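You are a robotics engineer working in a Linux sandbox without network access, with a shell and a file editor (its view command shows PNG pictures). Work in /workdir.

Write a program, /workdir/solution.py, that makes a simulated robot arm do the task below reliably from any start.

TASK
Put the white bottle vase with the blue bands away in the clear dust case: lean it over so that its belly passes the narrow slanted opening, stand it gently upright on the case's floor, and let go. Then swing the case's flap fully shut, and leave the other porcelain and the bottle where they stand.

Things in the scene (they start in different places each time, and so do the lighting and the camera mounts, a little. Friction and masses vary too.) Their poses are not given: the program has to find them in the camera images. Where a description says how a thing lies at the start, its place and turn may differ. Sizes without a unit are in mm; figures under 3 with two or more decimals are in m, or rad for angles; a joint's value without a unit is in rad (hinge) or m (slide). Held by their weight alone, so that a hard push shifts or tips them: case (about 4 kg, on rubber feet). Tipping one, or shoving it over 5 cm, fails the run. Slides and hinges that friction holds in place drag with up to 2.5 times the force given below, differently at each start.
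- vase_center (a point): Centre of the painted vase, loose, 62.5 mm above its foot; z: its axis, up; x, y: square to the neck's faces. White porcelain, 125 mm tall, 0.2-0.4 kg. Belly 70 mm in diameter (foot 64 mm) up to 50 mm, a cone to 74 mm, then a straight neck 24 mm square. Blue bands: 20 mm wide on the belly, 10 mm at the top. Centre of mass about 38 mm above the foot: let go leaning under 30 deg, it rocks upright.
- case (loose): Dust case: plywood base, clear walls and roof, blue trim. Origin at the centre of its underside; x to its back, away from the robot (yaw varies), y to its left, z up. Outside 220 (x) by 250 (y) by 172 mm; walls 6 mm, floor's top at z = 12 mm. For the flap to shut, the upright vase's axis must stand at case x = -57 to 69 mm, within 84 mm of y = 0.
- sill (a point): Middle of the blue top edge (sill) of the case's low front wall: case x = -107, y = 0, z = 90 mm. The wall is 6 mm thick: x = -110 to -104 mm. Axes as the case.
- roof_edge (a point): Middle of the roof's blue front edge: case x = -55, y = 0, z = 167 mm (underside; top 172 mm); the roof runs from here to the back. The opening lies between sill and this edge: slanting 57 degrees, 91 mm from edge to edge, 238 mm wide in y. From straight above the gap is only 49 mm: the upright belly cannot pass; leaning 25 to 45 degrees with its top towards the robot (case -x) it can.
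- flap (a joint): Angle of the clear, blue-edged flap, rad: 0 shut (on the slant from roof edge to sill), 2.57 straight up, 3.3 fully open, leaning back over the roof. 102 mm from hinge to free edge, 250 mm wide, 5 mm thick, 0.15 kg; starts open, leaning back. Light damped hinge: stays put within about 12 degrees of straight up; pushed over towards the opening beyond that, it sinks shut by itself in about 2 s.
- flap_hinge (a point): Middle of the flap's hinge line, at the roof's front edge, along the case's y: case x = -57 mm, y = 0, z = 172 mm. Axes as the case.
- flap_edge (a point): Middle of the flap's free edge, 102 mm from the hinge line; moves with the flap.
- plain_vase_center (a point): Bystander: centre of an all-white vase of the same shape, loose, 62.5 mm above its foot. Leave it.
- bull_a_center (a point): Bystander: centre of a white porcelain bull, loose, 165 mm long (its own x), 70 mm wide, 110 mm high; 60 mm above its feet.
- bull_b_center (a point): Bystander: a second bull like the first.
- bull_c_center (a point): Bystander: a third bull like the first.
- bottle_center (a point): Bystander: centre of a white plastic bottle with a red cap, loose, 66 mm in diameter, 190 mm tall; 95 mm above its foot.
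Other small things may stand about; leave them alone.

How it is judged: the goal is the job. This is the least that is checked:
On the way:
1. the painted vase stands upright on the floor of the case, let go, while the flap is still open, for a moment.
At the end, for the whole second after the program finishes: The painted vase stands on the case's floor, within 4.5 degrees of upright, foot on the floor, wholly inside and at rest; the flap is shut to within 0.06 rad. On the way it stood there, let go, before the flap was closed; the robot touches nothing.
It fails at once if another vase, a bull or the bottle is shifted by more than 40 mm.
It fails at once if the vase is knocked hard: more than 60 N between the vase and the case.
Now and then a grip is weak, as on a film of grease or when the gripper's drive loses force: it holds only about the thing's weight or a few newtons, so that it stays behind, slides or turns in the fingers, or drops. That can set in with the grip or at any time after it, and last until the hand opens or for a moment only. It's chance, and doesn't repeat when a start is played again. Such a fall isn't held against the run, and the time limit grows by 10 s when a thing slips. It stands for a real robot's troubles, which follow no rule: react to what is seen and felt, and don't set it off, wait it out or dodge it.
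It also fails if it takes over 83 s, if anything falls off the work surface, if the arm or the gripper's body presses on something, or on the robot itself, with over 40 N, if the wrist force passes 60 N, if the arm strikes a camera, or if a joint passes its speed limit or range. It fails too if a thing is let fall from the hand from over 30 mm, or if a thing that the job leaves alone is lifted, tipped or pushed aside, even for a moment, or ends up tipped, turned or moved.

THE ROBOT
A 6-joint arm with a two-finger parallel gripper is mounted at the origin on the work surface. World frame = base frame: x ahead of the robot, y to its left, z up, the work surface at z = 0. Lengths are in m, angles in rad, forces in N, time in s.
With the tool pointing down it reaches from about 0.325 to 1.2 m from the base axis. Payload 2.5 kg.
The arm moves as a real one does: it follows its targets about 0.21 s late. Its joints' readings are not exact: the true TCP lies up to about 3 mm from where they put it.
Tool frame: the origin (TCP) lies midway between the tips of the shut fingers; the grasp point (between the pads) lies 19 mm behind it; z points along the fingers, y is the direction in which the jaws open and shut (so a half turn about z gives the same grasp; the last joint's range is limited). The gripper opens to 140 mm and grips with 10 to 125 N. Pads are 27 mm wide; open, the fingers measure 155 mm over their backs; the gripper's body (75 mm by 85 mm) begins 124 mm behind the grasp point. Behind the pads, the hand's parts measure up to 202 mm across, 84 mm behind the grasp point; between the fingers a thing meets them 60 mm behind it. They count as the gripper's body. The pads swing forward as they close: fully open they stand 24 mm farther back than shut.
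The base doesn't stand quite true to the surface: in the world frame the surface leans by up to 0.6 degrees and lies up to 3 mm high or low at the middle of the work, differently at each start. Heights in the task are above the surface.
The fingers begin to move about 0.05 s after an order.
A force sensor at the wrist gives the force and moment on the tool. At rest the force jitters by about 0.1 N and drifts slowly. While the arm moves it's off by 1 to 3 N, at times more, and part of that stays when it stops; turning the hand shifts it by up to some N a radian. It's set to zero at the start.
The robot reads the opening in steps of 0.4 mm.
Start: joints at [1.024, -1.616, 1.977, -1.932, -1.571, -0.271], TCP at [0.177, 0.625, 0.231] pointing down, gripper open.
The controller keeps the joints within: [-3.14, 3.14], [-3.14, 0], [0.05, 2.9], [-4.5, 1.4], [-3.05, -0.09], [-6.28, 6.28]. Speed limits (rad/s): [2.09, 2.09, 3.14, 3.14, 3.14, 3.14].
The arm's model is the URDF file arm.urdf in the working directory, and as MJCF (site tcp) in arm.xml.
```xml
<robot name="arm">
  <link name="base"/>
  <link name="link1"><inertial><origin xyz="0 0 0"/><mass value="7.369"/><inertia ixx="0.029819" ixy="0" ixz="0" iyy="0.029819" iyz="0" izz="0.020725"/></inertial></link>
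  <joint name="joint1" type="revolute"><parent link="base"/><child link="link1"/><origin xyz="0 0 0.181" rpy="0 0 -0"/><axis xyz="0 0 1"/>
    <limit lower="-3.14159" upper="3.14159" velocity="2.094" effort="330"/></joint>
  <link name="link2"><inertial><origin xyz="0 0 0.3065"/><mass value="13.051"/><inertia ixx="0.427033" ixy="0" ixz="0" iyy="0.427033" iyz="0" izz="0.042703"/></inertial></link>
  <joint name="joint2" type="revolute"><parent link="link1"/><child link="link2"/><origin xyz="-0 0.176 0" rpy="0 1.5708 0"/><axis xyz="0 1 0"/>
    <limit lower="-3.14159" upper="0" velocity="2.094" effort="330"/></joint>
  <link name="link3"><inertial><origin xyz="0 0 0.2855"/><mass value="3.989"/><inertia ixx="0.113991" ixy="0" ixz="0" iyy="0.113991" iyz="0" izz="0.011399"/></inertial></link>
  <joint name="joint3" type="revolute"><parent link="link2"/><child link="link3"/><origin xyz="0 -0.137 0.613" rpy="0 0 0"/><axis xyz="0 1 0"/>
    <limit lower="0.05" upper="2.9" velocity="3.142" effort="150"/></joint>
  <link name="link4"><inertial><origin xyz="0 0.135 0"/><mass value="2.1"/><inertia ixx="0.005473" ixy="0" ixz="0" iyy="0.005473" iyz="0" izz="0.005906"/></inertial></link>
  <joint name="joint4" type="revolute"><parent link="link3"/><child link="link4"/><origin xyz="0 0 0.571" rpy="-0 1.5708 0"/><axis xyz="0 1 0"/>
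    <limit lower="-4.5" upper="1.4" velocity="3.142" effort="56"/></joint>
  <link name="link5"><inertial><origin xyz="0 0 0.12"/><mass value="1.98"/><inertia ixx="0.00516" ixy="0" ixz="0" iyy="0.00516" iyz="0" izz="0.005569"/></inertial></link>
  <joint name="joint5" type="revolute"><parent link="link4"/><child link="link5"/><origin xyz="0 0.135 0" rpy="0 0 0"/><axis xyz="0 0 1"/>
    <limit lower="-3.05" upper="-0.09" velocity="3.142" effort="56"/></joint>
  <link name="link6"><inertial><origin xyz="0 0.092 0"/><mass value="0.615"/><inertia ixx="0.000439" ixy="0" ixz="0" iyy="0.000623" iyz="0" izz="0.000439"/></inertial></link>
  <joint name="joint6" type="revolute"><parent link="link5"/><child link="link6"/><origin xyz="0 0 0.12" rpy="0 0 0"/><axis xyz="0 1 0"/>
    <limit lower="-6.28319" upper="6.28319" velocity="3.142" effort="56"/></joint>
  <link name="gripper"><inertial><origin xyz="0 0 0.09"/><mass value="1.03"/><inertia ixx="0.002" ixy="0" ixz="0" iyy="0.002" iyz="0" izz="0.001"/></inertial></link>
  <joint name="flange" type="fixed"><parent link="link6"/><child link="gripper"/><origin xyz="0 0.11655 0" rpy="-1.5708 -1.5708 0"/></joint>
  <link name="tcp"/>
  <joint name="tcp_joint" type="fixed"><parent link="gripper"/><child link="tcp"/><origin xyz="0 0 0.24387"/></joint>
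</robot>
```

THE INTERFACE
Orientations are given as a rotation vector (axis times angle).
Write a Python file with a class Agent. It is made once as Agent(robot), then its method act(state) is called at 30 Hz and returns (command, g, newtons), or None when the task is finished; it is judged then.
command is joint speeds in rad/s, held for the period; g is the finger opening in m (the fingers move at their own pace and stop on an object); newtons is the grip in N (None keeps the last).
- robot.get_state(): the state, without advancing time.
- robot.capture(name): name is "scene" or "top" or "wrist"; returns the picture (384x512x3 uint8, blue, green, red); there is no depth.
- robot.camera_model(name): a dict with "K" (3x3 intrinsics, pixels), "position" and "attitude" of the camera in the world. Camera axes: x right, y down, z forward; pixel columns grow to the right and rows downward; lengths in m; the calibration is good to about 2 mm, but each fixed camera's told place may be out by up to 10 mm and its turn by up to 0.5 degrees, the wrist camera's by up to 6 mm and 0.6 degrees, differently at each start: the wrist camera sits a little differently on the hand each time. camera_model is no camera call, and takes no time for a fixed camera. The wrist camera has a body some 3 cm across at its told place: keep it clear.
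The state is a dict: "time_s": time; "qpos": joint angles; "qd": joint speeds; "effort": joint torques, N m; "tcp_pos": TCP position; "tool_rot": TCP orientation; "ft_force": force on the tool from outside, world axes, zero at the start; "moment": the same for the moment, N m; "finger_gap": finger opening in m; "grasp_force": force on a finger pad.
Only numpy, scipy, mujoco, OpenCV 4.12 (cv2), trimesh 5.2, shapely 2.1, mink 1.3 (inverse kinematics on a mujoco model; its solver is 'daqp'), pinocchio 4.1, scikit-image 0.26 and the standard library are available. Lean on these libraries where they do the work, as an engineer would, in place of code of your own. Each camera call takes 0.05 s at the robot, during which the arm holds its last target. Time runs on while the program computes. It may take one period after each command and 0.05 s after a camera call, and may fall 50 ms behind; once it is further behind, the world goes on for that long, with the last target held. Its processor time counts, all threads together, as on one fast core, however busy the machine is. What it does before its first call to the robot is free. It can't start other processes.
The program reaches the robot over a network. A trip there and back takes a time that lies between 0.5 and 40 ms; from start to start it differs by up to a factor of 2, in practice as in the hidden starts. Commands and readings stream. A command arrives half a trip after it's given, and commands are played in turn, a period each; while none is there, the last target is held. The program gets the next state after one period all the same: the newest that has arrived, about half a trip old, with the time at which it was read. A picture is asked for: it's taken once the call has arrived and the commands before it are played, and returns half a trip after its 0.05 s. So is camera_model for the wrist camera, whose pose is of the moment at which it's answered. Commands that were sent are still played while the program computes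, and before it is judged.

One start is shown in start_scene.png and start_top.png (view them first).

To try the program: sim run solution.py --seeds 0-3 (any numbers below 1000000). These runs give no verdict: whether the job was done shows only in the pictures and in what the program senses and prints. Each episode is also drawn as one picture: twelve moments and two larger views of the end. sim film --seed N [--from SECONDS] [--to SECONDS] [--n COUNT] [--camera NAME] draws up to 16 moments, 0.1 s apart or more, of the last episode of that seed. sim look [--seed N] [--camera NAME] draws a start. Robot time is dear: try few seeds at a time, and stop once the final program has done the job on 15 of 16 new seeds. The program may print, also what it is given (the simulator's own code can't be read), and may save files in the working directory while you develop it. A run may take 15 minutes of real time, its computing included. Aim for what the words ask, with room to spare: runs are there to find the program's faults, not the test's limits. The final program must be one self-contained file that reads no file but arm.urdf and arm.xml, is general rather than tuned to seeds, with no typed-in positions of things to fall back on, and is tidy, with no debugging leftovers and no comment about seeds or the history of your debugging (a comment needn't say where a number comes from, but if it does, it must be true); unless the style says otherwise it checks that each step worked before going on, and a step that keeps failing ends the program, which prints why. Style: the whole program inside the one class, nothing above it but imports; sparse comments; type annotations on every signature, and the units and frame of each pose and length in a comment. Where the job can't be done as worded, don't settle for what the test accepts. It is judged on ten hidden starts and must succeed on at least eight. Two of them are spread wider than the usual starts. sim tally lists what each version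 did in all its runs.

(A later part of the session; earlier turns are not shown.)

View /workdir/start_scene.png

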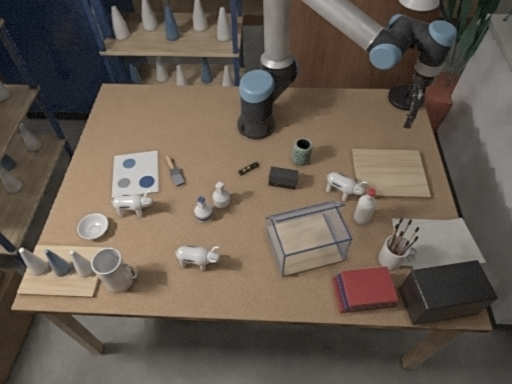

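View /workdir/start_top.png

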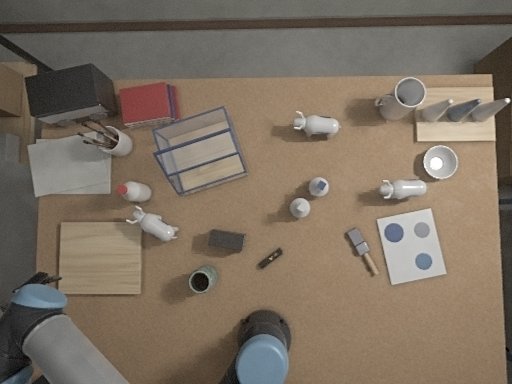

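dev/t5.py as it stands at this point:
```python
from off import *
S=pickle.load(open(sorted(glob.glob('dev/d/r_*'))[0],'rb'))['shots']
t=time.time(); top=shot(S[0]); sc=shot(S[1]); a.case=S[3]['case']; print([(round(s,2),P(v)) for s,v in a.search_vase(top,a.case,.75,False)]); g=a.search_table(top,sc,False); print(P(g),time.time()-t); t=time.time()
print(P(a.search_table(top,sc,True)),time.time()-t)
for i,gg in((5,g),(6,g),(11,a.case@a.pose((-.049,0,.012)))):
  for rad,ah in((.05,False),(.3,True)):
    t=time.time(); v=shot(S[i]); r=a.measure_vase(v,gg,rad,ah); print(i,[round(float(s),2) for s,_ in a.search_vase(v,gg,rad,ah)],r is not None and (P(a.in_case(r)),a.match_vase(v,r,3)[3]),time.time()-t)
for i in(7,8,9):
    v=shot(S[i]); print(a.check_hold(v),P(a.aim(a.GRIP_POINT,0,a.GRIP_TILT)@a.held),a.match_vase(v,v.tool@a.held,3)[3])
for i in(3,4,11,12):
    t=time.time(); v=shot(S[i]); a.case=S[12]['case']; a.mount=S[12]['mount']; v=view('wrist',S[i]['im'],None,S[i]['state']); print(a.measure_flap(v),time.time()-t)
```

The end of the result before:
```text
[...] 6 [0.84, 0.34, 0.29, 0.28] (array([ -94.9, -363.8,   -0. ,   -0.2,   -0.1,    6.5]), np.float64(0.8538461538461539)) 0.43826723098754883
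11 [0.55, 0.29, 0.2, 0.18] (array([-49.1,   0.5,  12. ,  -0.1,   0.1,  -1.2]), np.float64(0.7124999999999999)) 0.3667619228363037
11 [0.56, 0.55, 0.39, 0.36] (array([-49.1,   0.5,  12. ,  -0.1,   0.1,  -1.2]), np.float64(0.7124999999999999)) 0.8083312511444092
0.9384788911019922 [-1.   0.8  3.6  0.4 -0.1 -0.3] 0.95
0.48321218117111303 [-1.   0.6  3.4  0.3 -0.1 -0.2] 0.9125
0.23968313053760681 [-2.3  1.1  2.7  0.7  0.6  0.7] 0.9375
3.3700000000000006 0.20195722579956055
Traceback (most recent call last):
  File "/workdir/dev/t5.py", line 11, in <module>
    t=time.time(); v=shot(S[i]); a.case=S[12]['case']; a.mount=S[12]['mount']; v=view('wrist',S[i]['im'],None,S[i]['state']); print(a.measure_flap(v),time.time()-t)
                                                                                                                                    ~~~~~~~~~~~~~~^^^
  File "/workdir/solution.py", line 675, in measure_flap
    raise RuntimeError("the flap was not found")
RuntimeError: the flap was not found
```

```bash
cd /workdir; sed -i 's/for i in(3,4,11,12)/for i in(11,12)/' dev/t5.py; cat >> dev/t5.py <<'E'
for an in np.arange(-.1,.25,.02): print(round(an,2),a.match_trim(v,a.case,an,1.0)[0].reshape(-1,14)[-3:].mean(1).round(2))
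E
python3 dev/t5.py | tail -20
```

```text
3.3500000000000005 0.19165253639221191
0.010000000000000014 0.1969308853149414
-0.1 [0. 1. 1.]
-0.08 [0. 1. 1.]
-0.06 [0. 1. 1.]
-0.04 [0.79 1.   1.  ]
-0.02 [0.79 1.   1.  ]
0.0 [0.79 1.   1.  ]
0.02 [0.79 1.   1.  ]
0.04 [0.79 1.   1.  ]
0.06 [0.79 1.   1.  ]
0.08 [0.   0.93 0.93]
0.1 [0.   0.86 0.86]
0.12 [0.   0.71 0.79]
0.14 [0.   0.57 0.71]
0.16 [0.   0.5  0.64]
0.18 [0.   0.36 0.5 ]
0.2 [0.   0.36 0.43]
0.22 [0.   0.29 0.43]
0.24 [0.   0.29 0.36]
```

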